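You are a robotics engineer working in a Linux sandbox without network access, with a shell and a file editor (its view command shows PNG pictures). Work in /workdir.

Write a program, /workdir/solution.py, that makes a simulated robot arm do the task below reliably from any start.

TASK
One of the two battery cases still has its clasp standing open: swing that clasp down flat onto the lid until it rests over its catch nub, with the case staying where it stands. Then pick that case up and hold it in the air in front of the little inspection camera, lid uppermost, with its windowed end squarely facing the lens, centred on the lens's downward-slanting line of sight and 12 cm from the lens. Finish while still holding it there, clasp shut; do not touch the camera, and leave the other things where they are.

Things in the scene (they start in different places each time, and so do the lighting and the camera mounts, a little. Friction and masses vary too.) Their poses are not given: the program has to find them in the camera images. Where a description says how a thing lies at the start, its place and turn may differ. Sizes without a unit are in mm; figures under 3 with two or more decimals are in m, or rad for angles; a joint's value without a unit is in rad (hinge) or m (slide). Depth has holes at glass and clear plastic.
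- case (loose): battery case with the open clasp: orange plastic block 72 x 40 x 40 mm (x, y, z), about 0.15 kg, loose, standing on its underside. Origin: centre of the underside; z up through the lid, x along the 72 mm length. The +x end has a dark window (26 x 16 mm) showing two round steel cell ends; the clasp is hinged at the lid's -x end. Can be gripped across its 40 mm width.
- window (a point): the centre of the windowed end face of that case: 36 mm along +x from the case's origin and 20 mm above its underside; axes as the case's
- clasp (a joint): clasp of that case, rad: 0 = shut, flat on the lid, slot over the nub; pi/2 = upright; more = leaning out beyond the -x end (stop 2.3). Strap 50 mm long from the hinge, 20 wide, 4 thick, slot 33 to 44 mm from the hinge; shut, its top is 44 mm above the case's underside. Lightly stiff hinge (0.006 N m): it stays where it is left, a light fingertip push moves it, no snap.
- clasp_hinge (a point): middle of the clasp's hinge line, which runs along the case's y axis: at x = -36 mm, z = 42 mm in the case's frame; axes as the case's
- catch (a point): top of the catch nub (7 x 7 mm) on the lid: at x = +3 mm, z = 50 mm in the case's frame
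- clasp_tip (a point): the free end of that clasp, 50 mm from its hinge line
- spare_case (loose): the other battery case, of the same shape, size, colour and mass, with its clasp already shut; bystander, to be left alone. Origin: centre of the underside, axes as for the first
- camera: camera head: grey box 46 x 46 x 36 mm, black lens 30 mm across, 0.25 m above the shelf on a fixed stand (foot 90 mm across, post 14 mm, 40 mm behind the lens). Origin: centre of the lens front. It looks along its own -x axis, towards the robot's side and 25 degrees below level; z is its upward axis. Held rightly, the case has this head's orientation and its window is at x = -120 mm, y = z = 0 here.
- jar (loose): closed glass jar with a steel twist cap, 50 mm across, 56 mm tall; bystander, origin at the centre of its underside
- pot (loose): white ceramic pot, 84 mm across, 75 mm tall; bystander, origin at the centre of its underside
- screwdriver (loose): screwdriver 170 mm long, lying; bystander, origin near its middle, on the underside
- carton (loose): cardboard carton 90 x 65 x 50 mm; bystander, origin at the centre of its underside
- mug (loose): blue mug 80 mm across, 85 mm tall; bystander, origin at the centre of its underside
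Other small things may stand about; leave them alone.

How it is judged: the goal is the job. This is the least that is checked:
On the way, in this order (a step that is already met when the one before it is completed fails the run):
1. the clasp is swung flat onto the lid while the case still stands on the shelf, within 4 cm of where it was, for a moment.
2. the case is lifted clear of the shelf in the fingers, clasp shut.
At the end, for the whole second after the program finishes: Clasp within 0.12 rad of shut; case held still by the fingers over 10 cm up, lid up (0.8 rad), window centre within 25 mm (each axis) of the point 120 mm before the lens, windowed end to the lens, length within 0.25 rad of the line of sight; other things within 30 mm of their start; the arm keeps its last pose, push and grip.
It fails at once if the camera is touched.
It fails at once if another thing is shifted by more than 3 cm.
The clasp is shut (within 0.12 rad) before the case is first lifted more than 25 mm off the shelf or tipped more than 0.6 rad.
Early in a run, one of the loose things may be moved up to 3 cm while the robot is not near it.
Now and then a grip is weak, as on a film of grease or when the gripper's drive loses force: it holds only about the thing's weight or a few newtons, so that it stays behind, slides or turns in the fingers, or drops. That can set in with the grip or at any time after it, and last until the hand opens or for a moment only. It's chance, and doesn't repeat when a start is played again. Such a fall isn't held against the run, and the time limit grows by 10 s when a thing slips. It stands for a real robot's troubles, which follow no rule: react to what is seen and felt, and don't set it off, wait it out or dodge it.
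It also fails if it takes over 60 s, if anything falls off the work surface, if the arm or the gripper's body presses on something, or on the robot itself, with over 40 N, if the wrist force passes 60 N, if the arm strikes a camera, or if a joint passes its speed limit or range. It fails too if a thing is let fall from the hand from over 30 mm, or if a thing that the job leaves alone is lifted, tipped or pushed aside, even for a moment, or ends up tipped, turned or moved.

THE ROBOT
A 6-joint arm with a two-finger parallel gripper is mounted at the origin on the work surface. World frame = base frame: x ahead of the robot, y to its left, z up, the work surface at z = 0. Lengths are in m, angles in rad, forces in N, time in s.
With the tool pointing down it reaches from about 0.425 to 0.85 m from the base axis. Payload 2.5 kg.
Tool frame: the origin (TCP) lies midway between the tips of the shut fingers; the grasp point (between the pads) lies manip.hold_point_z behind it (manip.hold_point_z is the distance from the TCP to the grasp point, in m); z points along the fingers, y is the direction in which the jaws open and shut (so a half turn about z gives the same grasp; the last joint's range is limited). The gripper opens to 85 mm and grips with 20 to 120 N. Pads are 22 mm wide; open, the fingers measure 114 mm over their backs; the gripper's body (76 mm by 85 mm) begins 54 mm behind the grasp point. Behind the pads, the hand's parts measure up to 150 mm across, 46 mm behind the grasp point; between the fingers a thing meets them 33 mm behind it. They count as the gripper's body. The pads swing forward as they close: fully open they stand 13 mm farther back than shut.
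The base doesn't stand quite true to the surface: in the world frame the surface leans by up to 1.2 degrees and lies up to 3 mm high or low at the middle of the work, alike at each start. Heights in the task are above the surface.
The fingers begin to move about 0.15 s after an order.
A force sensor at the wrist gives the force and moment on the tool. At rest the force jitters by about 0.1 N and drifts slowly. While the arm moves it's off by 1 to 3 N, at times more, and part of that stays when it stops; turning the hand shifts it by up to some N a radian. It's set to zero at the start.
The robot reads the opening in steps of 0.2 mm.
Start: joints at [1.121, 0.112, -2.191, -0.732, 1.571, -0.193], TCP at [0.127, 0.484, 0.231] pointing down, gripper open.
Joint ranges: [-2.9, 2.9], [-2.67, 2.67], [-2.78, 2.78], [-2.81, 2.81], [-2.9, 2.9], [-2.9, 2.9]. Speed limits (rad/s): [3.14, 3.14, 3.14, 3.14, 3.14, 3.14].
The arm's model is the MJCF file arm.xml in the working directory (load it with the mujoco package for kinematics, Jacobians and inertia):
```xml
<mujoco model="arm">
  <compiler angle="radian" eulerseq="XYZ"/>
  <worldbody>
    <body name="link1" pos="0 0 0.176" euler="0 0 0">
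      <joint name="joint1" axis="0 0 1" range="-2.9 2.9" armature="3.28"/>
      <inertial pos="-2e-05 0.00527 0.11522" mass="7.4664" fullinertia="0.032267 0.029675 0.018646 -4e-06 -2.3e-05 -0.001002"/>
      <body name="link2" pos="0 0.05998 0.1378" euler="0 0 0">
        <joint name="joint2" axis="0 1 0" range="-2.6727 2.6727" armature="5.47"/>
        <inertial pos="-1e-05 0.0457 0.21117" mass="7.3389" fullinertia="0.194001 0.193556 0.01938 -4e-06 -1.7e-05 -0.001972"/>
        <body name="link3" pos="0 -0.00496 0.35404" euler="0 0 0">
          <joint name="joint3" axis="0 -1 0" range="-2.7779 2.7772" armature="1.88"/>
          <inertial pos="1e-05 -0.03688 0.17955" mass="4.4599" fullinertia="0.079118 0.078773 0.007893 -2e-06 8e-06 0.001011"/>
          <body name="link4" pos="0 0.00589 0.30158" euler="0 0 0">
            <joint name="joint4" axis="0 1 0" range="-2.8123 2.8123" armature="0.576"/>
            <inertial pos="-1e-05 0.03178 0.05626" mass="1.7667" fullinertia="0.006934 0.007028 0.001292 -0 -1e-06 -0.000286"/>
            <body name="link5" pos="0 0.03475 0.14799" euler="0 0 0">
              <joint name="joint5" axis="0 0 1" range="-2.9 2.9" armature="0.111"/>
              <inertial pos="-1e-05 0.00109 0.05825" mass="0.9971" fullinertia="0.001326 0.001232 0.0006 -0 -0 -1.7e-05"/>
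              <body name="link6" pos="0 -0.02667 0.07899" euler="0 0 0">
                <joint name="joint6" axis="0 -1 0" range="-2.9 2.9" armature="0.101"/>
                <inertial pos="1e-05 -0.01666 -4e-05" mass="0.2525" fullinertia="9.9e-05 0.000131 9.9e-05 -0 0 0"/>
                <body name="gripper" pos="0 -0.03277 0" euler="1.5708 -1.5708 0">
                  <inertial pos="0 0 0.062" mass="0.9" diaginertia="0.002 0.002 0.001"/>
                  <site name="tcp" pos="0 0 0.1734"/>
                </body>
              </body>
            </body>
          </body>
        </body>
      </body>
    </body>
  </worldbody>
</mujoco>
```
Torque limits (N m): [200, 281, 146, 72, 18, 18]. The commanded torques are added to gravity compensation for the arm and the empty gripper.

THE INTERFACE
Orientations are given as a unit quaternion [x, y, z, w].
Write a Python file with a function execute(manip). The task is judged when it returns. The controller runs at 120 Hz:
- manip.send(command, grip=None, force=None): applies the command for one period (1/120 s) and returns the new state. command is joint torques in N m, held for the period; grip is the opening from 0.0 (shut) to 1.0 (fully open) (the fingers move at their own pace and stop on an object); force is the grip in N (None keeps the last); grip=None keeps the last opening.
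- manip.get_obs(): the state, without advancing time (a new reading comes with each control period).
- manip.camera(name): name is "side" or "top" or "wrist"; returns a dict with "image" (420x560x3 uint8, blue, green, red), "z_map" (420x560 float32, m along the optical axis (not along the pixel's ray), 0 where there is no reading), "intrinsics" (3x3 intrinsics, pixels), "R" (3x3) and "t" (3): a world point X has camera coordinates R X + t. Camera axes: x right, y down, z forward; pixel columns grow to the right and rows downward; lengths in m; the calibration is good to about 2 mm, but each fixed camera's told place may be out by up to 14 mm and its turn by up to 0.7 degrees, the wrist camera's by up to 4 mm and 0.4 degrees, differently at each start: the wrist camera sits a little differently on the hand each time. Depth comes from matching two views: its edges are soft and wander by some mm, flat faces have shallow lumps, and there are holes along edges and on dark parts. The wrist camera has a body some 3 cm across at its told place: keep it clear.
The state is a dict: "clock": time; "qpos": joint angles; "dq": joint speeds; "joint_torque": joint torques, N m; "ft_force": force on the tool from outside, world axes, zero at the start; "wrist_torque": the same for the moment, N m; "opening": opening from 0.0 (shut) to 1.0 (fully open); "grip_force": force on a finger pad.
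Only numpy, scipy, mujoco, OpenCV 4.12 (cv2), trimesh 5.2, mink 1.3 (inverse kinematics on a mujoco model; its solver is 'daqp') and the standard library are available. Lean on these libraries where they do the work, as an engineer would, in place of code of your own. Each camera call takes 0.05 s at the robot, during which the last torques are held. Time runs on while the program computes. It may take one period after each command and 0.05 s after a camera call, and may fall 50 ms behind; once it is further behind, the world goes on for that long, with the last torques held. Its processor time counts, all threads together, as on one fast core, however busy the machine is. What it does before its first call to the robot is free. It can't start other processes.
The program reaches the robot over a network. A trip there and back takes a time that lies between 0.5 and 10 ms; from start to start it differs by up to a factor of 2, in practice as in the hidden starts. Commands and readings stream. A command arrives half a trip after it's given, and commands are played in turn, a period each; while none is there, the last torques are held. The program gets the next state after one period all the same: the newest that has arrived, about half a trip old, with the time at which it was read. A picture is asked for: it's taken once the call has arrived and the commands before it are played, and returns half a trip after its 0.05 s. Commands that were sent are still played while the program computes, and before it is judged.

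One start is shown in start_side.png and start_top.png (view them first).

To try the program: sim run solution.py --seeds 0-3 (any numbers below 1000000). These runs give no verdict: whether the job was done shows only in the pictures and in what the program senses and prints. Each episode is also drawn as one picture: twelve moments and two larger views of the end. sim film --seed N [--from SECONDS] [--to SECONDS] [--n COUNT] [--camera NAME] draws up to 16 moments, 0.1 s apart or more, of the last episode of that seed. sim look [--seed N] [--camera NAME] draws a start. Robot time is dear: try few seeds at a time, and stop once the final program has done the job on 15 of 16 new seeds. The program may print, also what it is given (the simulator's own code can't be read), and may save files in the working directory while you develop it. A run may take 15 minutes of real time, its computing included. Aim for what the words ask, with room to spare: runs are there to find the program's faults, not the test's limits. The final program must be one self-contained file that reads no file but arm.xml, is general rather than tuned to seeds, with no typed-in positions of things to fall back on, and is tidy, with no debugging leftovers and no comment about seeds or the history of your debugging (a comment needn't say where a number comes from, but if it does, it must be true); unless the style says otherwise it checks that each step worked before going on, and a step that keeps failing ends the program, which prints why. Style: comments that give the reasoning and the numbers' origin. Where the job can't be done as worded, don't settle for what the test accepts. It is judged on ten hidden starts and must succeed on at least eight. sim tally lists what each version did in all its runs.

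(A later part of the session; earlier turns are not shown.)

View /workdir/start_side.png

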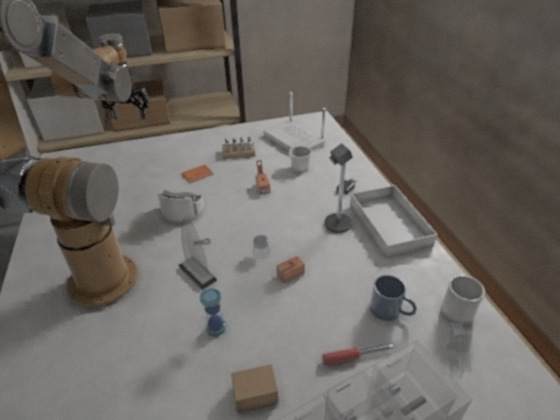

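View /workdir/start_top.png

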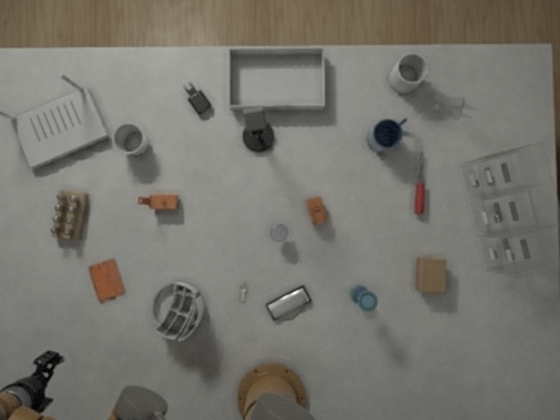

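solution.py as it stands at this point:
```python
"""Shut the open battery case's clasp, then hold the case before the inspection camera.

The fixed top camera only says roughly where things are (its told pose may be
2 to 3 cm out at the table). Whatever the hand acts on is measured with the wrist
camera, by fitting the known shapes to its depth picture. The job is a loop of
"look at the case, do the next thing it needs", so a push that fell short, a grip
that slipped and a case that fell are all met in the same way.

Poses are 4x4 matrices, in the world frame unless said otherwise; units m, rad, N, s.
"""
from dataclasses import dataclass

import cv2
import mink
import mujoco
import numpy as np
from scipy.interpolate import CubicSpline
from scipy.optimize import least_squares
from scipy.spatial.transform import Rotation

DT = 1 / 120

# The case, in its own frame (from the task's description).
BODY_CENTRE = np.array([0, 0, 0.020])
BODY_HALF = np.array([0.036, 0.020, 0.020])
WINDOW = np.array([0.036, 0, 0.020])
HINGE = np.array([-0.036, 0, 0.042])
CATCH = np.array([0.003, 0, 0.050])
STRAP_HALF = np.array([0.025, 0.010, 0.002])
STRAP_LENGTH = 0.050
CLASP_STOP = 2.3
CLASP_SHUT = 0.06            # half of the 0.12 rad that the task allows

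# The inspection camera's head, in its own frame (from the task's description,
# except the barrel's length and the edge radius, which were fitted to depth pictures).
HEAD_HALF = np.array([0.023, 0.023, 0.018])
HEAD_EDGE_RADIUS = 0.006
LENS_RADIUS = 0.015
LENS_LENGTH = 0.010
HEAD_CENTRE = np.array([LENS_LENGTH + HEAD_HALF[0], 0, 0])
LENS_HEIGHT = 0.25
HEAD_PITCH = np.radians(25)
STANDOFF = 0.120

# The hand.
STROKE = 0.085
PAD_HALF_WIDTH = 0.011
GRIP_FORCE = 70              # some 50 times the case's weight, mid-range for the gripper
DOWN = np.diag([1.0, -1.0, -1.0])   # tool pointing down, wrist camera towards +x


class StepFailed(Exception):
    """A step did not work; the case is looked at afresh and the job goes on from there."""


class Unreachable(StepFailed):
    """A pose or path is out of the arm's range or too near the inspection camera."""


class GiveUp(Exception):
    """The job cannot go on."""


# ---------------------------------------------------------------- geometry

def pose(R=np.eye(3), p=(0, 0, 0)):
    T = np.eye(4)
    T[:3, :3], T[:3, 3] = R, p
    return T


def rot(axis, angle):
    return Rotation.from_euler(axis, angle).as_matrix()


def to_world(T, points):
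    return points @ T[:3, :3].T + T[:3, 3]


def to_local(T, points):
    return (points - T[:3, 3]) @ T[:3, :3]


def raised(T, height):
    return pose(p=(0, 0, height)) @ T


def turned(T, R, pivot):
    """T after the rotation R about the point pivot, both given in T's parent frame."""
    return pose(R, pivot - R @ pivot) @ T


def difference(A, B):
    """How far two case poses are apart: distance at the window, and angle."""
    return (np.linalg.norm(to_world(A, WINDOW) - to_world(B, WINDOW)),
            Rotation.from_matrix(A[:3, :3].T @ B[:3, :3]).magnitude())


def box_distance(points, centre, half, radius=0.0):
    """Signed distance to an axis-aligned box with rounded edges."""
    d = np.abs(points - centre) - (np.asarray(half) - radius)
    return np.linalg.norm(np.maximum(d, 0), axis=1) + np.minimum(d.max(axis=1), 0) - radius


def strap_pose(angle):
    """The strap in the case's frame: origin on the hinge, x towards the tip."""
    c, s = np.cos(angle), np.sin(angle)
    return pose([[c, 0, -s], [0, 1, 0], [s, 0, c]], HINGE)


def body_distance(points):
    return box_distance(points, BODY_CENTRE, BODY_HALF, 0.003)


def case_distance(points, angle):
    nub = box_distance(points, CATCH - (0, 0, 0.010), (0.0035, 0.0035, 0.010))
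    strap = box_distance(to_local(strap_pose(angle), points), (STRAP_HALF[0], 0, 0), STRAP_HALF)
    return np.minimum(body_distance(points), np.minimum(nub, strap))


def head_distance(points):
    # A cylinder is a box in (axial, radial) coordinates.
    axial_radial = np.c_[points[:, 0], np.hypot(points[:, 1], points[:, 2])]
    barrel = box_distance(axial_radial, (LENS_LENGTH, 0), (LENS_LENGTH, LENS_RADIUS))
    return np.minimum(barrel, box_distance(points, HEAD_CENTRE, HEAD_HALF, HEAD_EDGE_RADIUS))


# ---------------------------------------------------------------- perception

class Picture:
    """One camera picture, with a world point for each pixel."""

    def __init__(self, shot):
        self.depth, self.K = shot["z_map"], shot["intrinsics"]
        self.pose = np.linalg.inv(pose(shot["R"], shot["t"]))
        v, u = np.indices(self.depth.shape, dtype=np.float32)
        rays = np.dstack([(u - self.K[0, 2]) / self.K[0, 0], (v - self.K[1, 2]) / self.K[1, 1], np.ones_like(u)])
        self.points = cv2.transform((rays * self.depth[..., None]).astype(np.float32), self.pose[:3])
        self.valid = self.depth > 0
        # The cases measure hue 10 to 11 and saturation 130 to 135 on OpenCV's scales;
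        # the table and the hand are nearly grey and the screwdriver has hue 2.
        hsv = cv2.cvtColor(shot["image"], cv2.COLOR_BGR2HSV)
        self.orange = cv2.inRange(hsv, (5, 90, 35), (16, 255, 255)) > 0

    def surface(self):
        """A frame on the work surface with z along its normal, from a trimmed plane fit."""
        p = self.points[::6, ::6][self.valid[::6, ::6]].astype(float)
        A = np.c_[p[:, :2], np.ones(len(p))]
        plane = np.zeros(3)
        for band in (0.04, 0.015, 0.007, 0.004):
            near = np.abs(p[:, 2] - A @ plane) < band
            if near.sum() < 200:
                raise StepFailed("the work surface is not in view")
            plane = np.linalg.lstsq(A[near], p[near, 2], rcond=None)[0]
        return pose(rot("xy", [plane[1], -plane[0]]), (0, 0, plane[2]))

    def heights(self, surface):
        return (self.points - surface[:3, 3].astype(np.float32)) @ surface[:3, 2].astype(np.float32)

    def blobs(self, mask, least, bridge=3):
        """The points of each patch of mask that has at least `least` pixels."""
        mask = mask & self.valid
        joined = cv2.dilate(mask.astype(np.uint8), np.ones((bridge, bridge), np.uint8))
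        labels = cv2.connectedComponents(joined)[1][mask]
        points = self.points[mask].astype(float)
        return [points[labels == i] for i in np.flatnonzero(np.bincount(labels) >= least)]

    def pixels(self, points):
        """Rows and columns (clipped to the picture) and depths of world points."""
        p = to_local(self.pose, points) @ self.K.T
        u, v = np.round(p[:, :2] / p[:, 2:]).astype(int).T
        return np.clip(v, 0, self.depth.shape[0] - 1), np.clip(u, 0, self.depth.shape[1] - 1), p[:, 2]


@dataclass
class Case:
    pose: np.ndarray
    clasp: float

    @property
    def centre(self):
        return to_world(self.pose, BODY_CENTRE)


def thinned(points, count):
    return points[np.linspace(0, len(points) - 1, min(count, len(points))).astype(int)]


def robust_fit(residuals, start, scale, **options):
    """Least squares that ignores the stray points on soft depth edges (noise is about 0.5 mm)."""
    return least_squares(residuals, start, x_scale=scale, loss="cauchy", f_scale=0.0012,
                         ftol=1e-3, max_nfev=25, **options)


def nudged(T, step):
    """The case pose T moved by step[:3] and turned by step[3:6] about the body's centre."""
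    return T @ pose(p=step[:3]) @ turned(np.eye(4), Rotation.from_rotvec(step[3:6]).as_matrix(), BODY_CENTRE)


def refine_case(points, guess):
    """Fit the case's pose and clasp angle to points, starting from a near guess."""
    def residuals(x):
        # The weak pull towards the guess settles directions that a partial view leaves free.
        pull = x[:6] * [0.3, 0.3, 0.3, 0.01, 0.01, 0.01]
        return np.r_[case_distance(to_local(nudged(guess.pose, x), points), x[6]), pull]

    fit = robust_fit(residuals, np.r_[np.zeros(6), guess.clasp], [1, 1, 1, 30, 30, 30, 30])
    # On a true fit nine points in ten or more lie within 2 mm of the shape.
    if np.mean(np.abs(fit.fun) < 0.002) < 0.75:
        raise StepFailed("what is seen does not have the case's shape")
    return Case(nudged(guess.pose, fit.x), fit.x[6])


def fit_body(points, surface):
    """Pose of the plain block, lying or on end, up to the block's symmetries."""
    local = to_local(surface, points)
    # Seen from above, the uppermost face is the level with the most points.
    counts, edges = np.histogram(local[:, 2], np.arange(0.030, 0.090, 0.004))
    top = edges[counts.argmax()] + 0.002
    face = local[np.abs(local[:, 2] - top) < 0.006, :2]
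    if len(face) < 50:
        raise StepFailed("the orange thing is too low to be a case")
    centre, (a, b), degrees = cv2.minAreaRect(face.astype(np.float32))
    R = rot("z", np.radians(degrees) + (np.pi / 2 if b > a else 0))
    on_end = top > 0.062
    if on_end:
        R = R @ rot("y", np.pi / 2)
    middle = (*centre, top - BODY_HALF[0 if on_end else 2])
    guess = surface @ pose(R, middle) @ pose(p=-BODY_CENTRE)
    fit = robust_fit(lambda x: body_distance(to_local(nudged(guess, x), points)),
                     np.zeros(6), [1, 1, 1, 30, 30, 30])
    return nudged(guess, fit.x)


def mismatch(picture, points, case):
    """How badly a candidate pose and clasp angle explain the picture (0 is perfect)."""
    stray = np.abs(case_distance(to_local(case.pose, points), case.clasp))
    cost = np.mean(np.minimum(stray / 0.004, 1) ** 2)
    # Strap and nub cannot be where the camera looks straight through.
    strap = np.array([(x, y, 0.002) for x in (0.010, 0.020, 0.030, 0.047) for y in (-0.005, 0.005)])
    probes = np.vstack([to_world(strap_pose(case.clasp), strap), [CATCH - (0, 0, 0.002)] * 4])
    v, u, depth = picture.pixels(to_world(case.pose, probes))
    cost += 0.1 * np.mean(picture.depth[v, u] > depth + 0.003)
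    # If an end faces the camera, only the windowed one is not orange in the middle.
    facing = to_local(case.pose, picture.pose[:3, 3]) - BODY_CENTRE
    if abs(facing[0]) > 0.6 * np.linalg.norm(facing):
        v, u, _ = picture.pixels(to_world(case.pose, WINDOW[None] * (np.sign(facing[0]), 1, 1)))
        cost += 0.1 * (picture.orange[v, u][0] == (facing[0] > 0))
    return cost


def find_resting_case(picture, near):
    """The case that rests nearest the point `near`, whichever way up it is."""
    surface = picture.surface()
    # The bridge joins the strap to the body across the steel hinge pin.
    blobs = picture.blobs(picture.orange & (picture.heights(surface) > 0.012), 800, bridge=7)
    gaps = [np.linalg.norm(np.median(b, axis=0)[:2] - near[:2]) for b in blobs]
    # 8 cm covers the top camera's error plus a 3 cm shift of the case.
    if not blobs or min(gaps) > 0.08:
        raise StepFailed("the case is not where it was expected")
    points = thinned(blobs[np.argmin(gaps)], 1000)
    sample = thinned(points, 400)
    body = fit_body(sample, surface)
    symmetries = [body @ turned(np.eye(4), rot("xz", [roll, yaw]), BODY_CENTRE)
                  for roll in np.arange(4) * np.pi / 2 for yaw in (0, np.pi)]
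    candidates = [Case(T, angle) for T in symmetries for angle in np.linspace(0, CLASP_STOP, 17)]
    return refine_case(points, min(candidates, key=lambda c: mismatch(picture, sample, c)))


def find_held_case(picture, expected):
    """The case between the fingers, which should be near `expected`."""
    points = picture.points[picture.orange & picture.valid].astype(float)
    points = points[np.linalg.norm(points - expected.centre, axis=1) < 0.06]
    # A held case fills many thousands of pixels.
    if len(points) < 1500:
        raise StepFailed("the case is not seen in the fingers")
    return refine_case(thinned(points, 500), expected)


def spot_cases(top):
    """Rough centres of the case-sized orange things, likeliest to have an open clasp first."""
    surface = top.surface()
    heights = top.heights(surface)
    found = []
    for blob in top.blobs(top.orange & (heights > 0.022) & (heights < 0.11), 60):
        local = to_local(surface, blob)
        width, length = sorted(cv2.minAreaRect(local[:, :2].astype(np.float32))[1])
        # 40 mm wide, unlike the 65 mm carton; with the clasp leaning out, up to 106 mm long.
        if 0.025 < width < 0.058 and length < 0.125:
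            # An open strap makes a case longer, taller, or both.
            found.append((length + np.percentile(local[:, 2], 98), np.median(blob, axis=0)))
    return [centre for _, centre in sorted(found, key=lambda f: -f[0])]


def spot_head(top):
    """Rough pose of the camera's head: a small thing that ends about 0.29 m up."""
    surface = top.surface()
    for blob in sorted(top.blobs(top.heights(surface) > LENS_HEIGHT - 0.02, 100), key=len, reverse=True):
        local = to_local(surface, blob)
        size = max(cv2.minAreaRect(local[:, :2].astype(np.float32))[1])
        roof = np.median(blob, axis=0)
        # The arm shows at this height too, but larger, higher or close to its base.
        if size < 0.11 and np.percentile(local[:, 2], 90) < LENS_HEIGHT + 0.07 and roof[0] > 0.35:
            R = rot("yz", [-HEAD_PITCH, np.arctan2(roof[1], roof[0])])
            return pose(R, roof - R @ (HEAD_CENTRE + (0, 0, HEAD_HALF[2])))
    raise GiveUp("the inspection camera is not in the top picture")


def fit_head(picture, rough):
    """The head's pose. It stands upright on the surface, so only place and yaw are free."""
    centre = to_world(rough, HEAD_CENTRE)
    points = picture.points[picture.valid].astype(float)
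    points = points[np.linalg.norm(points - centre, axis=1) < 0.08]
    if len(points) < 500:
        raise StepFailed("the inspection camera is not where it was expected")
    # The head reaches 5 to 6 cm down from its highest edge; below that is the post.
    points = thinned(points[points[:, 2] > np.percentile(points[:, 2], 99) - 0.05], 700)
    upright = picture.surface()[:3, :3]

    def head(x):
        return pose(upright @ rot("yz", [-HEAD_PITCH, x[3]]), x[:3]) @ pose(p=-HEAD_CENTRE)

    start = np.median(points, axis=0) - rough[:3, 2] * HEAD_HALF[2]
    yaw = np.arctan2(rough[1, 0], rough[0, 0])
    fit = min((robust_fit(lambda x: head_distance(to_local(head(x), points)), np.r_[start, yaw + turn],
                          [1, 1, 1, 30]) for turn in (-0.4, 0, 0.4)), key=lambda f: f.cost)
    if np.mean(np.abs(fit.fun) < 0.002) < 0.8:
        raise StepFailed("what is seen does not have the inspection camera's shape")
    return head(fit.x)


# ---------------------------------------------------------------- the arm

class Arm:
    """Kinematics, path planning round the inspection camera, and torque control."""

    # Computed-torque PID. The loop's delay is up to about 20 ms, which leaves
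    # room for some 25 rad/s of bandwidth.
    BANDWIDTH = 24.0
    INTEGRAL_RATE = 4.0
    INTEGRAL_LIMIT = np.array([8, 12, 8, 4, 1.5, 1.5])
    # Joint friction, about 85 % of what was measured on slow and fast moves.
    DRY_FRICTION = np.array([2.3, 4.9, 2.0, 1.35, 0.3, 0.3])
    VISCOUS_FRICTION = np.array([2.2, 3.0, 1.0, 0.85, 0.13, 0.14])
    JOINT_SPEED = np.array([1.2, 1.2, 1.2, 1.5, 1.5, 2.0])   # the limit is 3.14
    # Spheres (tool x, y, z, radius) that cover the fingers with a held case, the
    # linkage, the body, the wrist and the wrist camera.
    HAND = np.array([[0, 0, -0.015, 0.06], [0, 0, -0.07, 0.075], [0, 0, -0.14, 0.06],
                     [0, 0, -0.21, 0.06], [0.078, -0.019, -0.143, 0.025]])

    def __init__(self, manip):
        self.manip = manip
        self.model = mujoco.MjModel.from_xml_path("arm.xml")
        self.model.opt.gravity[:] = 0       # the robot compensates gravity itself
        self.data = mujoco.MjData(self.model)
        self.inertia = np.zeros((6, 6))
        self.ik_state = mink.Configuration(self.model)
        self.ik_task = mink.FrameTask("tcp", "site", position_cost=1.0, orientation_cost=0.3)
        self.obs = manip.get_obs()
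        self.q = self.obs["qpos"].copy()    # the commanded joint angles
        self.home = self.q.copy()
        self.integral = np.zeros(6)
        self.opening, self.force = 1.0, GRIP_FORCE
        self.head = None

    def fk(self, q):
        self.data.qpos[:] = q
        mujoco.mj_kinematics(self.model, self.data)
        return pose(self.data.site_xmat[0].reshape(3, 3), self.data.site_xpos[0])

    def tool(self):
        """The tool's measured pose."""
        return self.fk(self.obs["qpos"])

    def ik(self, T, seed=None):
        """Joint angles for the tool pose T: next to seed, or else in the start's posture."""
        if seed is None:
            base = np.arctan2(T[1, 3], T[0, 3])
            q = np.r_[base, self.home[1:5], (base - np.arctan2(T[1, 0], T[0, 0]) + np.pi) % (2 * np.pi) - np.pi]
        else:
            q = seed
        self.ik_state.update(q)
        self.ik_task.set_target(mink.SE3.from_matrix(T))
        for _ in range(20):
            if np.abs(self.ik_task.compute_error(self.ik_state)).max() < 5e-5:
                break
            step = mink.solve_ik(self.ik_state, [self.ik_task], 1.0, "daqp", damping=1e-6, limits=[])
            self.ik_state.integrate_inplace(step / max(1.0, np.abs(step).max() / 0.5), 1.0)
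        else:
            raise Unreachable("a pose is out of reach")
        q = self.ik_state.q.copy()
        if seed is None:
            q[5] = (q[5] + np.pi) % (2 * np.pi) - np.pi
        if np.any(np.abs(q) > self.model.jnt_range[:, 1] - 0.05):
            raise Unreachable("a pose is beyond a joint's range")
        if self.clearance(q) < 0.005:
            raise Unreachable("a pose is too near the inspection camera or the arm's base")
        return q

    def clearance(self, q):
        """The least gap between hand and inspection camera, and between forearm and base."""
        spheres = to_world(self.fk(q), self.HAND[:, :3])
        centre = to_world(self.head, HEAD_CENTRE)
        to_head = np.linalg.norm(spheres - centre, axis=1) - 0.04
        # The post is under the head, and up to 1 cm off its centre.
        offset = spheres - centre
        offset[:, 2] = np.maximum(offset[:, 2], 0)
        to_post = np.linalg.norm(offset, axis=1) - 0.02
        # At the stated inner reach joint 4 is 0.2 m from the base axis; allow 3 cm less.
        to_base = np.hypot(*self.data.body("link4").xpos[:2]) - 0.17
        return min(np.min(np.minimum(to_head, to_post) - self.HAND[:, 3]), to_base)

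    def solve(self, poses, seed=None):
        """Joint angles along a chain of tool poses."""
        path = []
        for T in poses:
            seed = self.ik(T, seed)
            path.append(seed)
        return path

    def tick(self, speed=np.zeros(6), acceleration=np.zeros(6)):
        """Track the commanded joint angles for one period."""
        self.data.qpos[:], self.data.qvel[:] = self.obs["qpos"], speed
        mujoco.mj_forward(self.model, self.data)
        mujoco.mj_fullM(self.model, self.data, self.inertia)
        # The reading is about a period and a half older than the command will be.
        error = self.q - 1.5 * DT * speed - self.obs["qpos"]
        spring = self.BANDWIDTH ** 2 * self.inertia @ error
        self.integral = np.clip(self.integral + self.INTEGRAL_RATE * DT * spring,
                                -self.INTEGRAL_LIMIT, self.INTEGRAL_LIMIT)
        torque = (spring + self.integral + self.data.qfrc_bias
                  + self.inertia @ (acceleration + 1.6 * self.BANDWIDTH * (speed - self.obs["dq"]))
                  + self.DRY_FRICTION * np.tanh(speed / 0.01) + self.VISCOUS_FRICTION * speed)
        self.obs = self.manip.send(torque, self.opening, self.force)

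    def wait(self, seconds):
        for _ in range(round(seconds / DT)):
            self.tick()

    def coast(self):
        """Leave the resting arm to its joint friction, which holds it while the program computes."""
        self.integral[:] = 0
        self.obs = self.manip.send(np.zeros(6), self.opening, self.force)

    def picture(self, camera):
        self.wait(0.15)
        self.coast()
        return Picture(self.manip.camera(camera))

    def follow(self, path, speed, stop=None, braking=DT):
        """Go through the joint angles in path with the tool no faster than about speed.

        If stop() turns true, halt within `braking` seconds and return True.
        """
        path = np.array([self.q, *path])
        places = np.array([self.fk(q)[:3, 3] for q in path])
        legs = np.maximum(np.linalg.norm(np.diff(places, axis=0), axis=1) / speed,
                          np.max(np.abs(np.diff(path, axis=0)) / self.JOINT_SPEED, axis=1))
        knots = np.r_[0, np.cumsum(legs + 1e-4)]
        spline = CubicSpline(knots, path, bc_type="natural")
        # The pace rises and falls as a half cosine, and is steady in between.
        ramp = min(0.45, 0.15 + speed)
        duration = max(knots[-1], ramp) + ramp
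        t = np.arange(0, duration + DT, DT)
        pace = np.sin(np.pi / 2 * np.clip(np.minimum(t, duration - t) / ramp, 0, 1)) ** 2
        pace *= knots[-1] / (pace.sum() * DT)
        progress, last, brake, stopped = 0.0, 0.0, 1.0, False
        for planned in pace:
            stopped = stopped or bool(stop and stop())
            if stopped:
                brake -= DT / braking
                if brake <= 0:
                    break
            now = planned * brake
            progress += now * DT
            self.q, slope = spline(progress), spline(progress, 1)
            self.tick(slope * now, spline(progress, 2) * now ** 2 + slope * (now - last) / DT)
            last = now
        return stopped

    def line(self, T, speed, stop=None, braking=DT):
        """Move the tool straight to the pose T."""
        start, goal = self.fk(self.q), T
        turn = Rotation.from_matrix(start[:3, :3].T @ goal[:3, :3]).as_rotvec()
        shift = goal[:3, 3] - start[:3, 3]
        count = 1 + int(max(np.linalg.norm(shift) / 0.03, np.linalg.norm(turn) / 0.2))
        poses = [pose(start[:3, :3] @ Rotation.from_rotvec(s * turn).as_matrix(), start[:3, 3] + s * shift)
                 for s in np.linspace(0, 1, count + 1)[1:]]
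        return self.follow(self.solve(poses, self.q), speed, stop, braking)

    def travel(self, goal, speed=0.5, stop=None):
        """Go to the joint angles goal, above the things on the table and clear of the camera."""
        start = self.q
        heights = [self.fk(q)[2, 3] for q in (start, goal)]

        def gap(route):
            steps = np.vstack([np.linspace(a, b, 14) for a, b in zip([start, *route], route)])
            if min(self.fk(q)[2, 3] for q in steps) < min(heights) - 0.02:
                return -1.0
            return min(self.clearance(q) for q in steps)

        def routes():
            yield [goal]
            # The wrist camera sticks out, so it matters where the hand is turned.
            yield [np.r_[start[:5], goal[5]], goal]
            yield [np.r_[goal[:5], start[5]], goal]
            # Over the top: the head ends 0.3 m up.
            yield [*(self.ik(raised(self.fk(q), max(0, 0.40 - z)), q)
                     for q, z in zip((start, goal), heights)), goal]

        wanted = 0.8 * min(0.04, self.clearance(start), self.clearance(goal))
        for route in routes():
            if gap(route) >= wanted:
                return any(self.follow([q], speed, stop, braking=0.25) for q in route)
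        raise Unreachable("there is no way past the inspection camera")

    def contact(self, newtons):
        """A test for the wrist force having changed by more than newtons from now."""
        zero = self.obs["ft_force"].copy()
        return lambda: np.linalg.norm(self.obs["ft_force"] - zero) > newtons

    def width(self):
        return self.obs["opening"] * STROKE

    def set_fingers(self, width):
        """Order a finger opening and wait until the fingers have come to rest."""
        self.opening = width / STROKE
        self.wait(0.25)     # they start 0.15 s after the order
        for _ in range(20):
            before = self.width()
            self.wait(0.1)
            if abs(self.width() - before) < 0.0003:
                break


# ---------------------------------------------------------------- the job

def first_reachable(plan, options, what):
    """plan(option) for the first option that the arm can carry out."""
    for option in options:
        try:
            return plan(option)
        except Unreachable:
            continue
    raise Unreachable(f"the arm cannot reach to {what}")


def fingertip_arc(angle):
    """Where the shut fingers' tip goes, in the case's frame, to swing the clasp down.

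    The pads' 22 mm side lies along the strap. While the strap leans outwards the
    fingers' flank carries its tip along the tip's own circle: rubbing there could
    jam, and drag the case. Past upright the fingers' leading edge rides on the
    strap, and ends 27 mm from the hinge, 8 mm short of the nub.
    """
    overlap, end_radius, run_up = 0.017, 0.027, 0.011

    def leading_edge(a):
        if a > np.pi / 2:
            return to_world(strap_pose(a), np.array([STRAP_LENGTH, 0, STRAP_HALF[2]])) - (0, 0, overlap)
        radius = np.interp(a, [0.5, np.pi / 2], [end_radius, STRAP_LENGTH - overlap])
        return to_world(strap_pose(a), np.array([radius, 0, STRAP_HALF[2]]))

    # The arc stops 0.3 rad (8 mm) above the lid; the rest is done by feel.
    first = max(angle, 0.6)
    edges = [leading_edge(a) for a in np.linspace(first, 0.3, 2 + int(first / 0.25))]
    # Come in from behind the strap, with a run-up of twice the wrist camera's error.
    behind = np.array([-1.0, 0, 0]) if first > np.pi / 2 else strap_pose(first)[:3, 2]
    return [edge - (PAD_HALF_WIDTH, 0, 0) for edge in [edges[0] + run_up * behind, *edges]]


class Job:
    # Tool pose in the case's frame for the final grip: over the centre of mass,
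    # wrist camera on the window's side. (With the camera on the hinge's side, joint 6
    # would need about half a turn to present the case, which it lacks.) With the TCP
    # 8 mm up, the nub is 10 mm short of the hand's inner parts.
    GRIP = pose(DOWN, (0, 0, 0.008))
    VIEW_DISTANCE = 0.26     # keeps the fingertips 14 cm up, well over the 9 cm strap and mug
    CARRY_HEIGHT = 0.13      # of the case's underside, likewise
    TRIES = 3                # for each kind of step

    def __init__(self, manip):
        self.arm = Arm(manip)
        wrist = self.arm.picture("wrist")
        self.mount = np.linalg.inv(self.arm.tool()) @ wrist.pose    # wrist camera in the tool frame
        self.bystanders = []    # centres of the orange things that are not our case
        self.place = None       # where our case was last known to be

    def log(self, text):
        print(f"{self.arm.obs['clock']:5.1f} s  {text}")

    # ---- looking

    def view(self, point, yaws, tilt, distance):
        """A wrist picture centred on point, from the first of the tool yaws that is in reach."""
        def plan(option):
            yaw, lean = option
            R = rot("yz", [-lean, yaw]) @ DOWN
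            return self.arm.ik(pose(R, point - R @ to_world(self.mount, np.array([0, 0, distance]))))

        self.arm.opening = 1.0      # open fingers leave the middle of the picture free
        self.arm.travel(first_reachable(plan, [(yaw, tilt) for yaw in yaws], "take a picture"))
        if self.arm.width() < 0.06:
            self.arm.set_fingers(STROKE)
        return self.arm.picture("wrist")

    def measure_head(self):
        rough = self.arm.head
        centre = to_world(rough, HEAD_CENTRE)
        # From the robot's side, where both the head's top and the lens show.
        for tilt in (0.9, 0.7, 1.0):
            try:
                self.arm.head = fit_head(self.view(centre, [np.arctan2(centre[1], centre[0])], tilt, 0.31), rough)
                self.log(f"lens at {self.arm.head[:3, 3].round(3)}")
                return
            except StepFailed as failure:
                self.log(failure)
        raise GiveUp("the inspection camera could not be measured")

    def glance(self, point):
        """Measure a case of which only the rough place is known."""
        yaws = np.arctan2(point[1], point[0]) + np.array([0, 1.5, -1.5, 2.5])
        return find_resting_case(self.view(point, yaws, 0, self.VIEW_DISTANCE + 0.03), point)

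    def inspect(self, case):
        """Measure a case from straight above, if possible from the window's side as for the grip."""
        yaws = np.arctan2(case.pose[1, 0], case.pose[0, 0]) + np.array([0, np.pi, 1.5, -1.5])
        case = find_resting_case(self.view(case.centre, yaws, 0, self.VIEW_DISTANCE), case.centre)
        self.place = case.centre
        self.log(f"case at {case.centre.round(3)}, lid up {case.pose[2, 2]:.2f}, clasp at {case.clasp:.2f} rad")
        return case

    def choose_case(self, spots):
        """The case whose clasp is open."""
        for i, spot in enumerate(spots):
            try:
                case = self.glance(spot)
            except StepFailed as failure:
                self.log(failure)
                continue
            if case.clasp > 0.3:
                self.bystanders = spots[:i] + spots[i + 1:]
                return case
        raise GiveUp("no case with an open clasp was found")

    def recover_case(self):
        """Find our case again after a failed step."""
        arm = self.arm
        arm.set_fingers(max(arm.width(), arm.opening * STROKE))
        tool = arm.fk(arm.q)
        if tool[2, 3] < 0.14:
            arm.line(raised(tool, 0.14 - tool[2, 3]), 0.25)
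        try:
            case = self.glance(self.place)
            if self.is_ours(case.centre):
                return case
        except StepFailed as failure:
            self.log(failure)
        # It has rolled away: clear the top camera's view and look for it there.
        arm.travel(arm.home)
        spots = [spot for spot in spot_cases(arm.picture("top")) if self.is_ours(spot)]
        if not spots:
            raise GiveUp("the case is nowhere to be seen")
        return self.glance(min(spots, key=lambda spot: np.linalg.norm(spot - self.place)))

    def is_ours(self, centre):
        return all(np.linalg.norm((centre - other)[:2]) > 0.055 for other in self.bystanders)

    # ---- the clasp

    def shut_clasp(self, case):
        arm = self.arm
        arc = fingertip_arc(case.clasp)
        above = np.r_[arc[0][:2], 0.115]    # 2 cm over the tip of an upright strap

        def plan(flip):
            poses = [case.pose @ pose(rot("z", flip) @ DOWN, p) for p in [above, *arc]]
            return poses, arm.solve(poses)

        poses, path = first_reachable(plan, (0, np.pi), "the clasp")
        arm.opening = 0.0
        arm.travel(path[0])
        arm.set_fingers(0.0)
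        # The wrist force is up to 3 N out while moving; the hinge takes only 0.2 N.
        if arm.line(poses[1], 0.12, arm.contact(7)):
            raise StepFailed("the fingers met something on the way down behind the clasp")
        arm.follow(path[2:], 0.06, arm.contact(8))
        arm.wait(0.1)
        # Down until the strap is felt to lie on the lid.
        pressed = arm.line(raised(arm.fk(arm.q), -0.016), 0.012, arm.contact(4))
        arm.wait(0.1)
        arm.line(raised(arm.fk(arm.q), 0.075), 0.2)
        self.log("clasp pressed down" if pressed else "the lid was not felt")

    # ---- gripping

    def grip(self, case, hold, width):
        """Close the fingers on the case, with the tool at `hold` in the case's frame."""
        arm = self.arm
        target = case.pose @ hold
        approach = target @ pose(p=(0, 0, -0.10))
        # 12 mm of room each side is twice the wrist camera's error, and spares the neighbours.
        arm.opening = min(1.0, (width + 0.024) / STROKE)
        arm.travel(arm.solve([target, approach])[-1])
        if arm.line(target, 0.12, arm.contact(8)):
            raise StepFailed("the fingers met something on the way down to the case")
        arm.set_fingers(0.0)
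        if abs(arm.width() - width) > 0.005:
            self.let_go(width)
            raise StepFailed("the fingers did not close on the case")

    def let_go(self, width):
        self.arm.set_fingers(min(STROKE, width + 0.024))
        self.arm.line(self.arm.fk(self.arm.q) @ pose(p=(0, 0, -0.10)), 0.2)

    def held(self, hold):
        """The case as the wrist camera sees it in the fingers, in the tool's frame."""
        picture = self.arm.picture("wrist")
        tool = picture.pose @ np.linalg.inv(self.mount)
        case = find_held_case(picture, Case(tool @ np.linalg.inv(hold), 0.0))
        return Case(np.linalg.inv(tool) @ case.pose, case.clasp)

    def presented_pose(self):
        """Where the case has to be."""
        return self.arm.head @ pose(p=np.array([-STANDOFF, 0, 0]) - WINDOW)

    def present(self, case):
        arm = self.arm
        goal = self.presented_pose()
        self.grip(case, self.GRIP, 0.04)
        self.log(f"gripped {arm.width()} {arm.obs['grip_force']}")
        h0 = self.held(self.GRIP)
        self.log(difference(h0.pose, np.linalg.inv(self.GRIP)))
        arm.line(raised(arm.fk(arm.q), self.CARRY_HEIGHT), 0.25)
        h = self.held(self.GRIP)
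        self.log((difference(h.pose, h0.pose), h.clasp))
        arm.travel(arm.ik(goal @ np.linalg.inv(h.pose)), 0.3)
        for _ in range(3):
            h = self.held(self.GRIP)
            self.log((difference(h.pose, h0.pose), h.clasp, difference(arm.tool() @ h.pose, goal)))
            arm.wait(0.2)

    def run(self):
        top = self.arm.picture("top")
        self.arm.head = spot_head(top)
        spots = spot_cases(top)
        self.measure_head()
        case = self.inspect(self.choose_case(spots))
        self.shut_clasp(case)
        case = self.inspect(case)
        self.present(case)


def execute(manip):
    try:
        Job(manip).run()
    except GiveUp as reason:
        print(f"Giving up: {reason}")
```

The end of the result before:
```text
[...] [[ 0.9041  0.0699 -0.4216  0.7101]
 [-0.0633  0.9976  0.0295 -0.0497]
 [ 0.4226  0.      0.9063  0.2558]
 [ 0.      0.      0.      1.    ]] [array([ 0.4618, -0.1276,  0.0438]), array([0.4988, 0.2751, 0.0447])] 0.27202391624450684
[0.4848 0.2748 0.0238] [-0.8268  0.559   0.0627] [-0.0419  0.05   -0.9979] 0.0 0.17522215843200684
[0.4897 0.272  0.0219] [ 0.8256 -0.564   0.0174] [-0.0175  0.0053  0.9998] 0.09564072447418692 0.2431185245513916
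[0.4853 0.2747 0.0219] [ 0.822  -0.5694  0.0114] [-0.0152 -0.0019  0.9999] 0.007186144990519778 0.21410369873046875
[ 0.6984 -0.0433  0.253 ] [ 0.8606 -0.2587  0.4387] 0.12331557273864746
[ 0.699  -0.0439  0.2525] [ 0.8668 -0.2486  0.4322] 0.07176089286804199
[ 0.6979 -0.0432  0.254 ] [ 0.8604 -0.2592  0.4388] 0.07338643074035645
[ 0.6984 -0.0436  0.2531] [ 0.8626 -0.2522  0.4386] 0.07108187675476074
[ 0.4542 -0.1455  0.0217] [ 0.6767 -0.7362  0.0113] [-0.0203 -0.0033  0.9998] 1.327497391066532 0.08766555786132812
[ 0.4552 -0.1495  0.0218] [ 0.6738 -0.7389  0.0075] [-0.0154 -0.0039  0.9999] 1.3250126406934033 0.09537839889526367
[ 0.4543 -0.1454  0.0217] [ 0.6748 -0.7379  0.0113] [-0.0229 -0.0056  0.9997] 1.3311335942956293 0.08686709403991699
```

```bash
cd /workdir; cat > dev/off2.py <<'E'
import sys,pickle,time;sys.path.insert(0,'.')
from solution import *
np.set_printoptions(precision=4,suppress=True,linewidth=150)
out,L=pickle.load(open('dev/l_732.pkl','rb'))
vis=[]
for i,g in ((1,Case(pose(rot('z',-.6),(.485,.275,.002)),0)),(2,Case(pose(rot('z',-.6),(.489,.272,.002)),0)),(9,Case(pose(rot('z',-.83),(.455,-.149,.002)),1.3))):
    p=Picture(out[i][1]);s=p.surface();B=p.blobs(p.orange&(p.heights(s)>.012),800,7);Q=min(B,key=lambda b:np.linalg.norm(np.median(b,0)-g.centre))
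    C=refine_case(thinned(Q,1000),g);print(C.centre,C.pose[:3,2],C.clasp,to_local(s,C.centre),mismatch(p,Q,C))
    im=np.zeros((420,1300,3),'u1');q=to_local(C.pose,Q);d=case_distance(q,C.clasp)
    for a,e in zip(q,d):
        col=(255,255,255) if abs(e)<.001 else (0,0,255) if e>0 else (255,128,0)
        im[int(210-a[1]*5000)%420,int(220+a[0]*5000)%420]=col;im[int(410-a[2]*5000)%420,440+int(220+a[0]*5000)%420]=col;im[int(410-a[2]*5000)%420,880+int(220+a[1]*5000)%420]=col
    vis.append(cv2.dilate(im,np.ones((2,2))))
cv2.imwrite('dev/a.png',np.vstack(vis))
E
python dev/off2.py
```

View /workdir/dev/a.png

```text
[0.4853 0.2747 0.0219] [-0.0129 -0.0041  0.9999] 0.0003822182304789734 [0.4856 0.2748 0.0198] 0.033357286464135064
[0.4894 0.2722 0.0219] [-0.0144  0.0022  0.9999] 0.0031718390167203955 [0.4897 0.2721 0.0199] 0.03369216684611545
[ 0.4552 -0.1495  0.0218] [-0.0154 -0.0039  0.9999] 1.3249262854483903 [ 0.4554 -0.1495  0.0198] 0.033764725607036826
```

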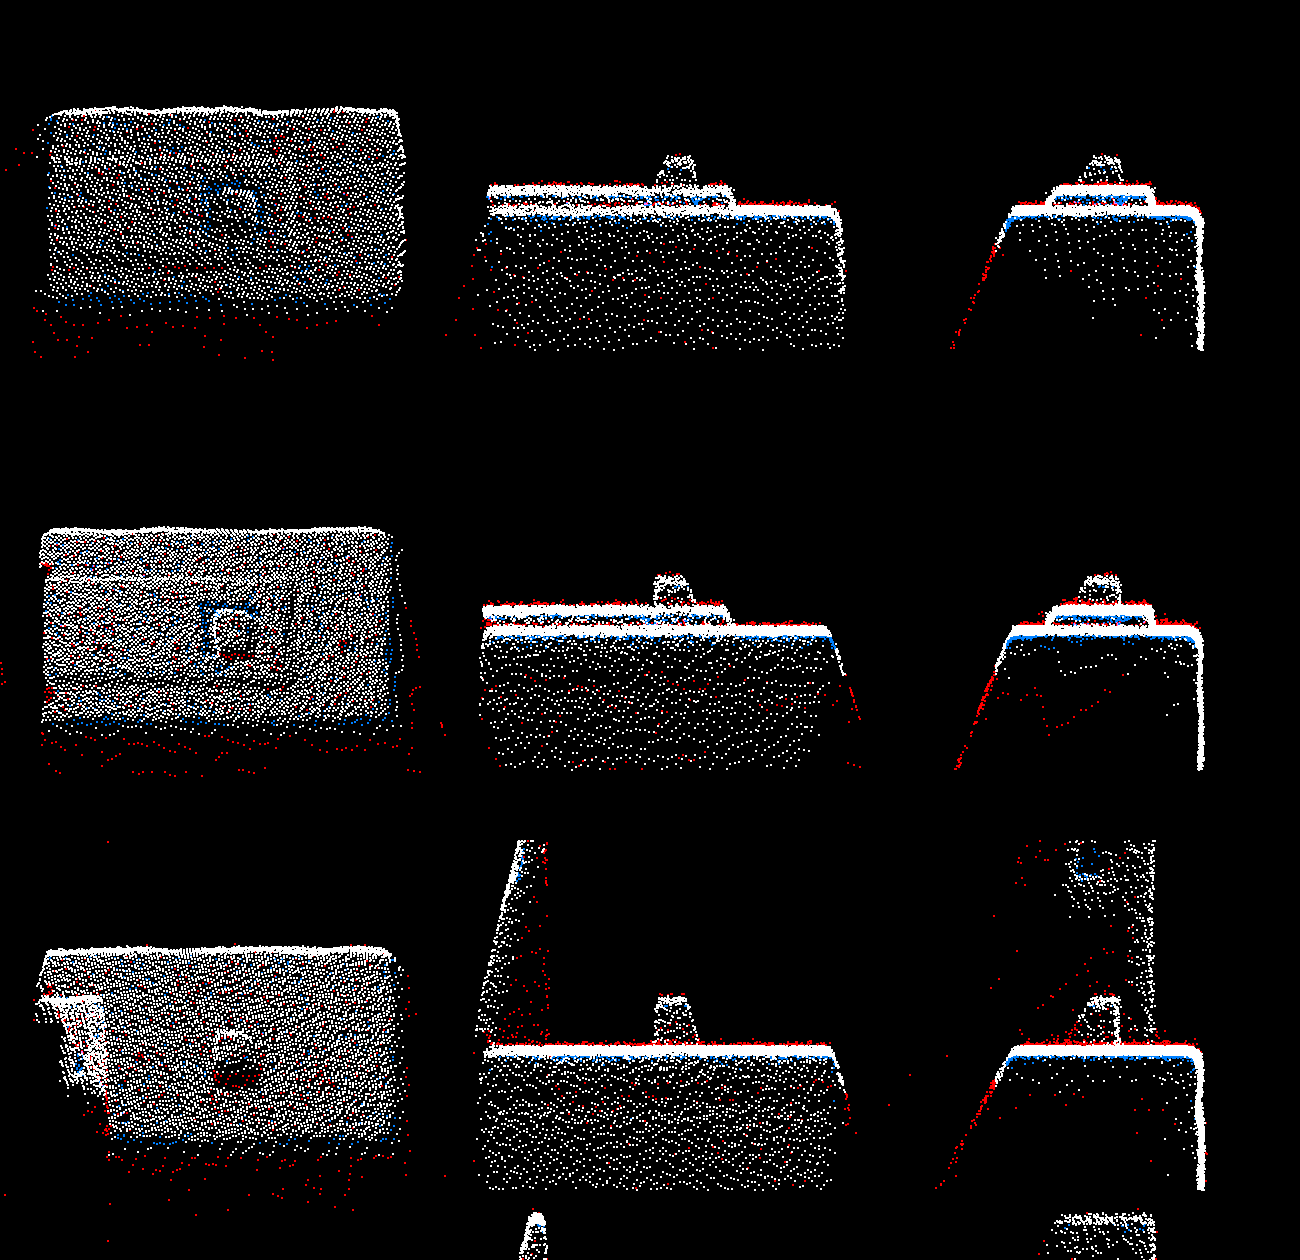

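```bash
cd /workdir; python - <<'E'
s=open('solution.py').read()
a=s.index('def refine_case');b=s.index('def spot_cases')
s=s[:a]+'''def misfits(picture, points, case):
    """Each point's distance from the case's shape, and how deep the shape hides it from the camera.

    Without the second, the thin strap's hidden face would fit as well as its seen one.
    """
    rays = picture.pose[:3, 3] - points
    in_front = points + 0.002 * rays / np.linalg.norm(rays, axis=1, keepdims=True)
    on, before = case_distance(to_local(case.pose, np.vstack([points, in_front])), case.clasp).reshape(2, -1)
    return np.r_[on, np.minimum(before, 0)]


def mismatch(picture, points, case):
    """How badly a candidate pose and clasp angle explain the picture (0 is perfect)."""
    cost = np.sum(np.minimum(np.abs(misfits(picture, points, case)) / 0.003, 1) ** 2) / len(points)
    # Strap and nub cannot be where the camera looks straight through.
    strap = np.array([(x, y, 0.002) for x in (0.010, 0.020, 0.030, 0.047) for y in (-0.005, 0.005)])
    probes = np.vstack([to_world(strap_pose(case.clasp), strap), [CATCH - (0, 0, 0.002)] * 4])
    v, u, depth = picture.pixels(to_world(case.pose, probes))
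    cost += 0.1 * np.mean(picture.depth[v, u] > depth + 0.003)
    # If an end faces the camera, only the windowed one is not orange in the middle.
    facing = to_local(case.pose, picture.pose[:3, 3]) - BODY_CENTRE
    if abs(facing[0]) > 0.6 * np.linalg.norm(facing):
        v, u, _ = picture.pixels(to_world(case.pose, WINDOW[None] * (np.sign(facing[0]), 1, 1)))
        cost += 0.1 * (picture.orange[v, u][0] == (facing[0] > 0))
    return cost


def fit_case(picture, points, guess, angles):
    """Fit pose and clasp angle to points, from the pose `guess` and the best of `angles`."""
    angle = min(angles, key=lambda a: mismatch(picture, points, Case(guess, a)))

    def residuals(x):
        # The weak pull towards the guess settles directions that a partial view leaves free.
        pull = x[:6] * [0.3, 0.3, 0.3, 0.01, 0.01, 0.01]
        return np.r_[misfits(picture, points, Case(nudged(guess, x), x[6])), pull]

    x = robust_fit(residuals, np.r_[np.zeros(6), angle], [1, 1, 1, 30, 30, 30, 30]).x
    return Case(nudged(guess, x), x[6])


def checked(points, case):
    # On a true fit nine points in ten or more lie within 2 mm of the shape.
    if np.mean(np.abs(case_distance(to_local(case.pose, points), case.clasp)) < 0.002) < 0.75:
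        raise StepFailed("what is seen does not have the case's shape")
    return case


def resting_poses(points, surface):
    """The eight poses in which the case's block fills the outline of the points."""
    local = to_local(surface, points)
    # Seen from above, the uppermost face is the level with the most points.
    counts, edges = np.histogram(local[:, 2], np.arange(0.030, 0.090, 0.004))
    top = edges[counts.argmax()] + 0.002
    face = local[np.abs(local[:, 2] - top) < 0.007, :2]
    if len(face) < 50:
        raise StepFailed("the orange thing is too low to be a case")
    centre, (a, b), degrees = cv2.minAreaRect(face.astype(np.float32))
    on_end = top > 0.062
    R = rot("yz", [np.pi / 2 * on_end, np.radians(degrees) + np.pi / 2 * (b > a)])
    for roll in np.arange(4) * np.pi / 2:
        for flip in (0, np.pi):
            turn = R @ rot("xz", [roll, flip])
            height = BODY_HALF[0 if on_end else 2]
            if turn[2, 2] < -0.5:
                # Lid down it rests on nub and hinge: 6 mm lower, 39 mm apart, so 0.15 rad askew.
                turn, height = turn @ rot("y", 0.15), height + 0.009
            yield surface @ pose(turn, (*centre, height)) @ pose(p=-BODY_CENTRE)


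def find_resting_case(picture, near):
    """The case that rests nearest the point `near`, whichever way up it is."""
    surface = picture.surface()
    # The bridge joins the strap to the body across the steel hinge pin.
    blobs = picture.blobs(picture.orange & (picture.heights(surface) > 0.012), 800, bridge=7)
    gaps = [np.linalg.norm(np.median(b, axis=0)[:2] - near[:2]) for b in blobs]
    # 8 cm covers the top camera's error plus a 3 cm shift of the case.
    if not blobs or min(gaps) > 0.08:
        raise StepFailed("the case is not where it was expected")
    points = thinned(blobs[np.argmin(gaps)], 1000)
    sample = thinned(points, 250)
    fits = [fit_case(picture, sample, T, np.linspace(0, CLASP_STOP, 17)) for T in resting_poses(points, surface)]
    best = min(fits, key=lambda case: mismatch(picture, points, case))
    return checked(points, fit_case(picture, points, best.pose, best.clasp + np.linspace(-0.2, 0.2, 11)))


def find_held_case(picture, expected):
    """The case between the fingers, which should be near the pose `expected`."""
    points = picture.points[picture.orange & picture.valid].astype(float)
    points = points[np.linalg.norm(points - to_world(expected, BODY_CENTRE), axis=1) < 0.06]
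    # A held case fills many thousands of pixels.
    if len(points) < 1500:
        raise StepFailed("the case is not seen in the fingers")
    points = thinned(points, 500)
    return checked(points, fit_case(picture, points, expected, [0.0, 0.1, 0.2, 0.4]))


'''+s[b:]
s=s.replace("find_held_case(picture, Case(tool @ np.linalg.inv(hold), 0.0))","find_held_case(picture, tool @ np.linalg.inv(hold))")
open('solution.py','w').write(s)
E
OMP_NUM_THREADS=1 python dev/off.py
```

```text
pic 0.04183077812194824
[[ 0.9041  0.0699 -0.4216  0.7101]
 [-0.0633  0.9976  0.0295 -0.0497]
 [ 0.4226  0.      0.9063  0.2558]
 [ 0.      0.      0.      1.    ]] [array([ 0.4618, -0.1276,  0.0438]), array([0.4988, 0.2751, 0.0447])] 0.05931854248046875
[0.4853 0.2747 0.0219] [ 0.824  -0.5666  0.0087] [-0.0139 -0.0049  0.9999] 0.00014684369276637678 0.40546083450317383
[0.4893 0.2723 0.0219] [ 0.8264 -0.563   0.013 ] [-0.0145  0.0019  0.9999] 0.002612968219519686 0.3694615364074707
[0.4853 0.2748 0.0219] [ 0.8218 -0.5697  0.0112] [-0.0147 -0.0016  0.9999] 0.004855545607042703 0.4357481002807617
[ 0.6984 -0.0433  0.253 ] [ 0.8606 -0.2587  0.4387] 0.12433791160583496
[ 0.699  -0.0439  0.2525] [ 0.8668 -0.2486  0.4322] 0.09382271766662598
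[ 0.6979 -0.0432  0.254 ] [ 0.8604 -0.2592  0.4388] 0.07299256324768066
[ 0.6984 -0.0436  0.2531] [ 0.8626 -0.2522  0.4386] 0.07139921188354492
[ 0.4542 -0.1455  0.0217] [ 0.6773 -0.7356  0.0112] [-0.0202 -0.0034  0.9998] 1.3282150294306274 0.3780245780944824
[ 0.4551 -0.1494  0.0218] [ 0.6741 -0.7386  0.0076] [-0.0156 -0.0039  0.9999] 1.322449145830942 0.3316366672515869
[ 0.4543 -0.1454  0.0217] [ 0.6756 -0.7372  0.0113] [-0.0229 -0.0056  0.9997] 1.3302526993620893 0.36171483993530273
```

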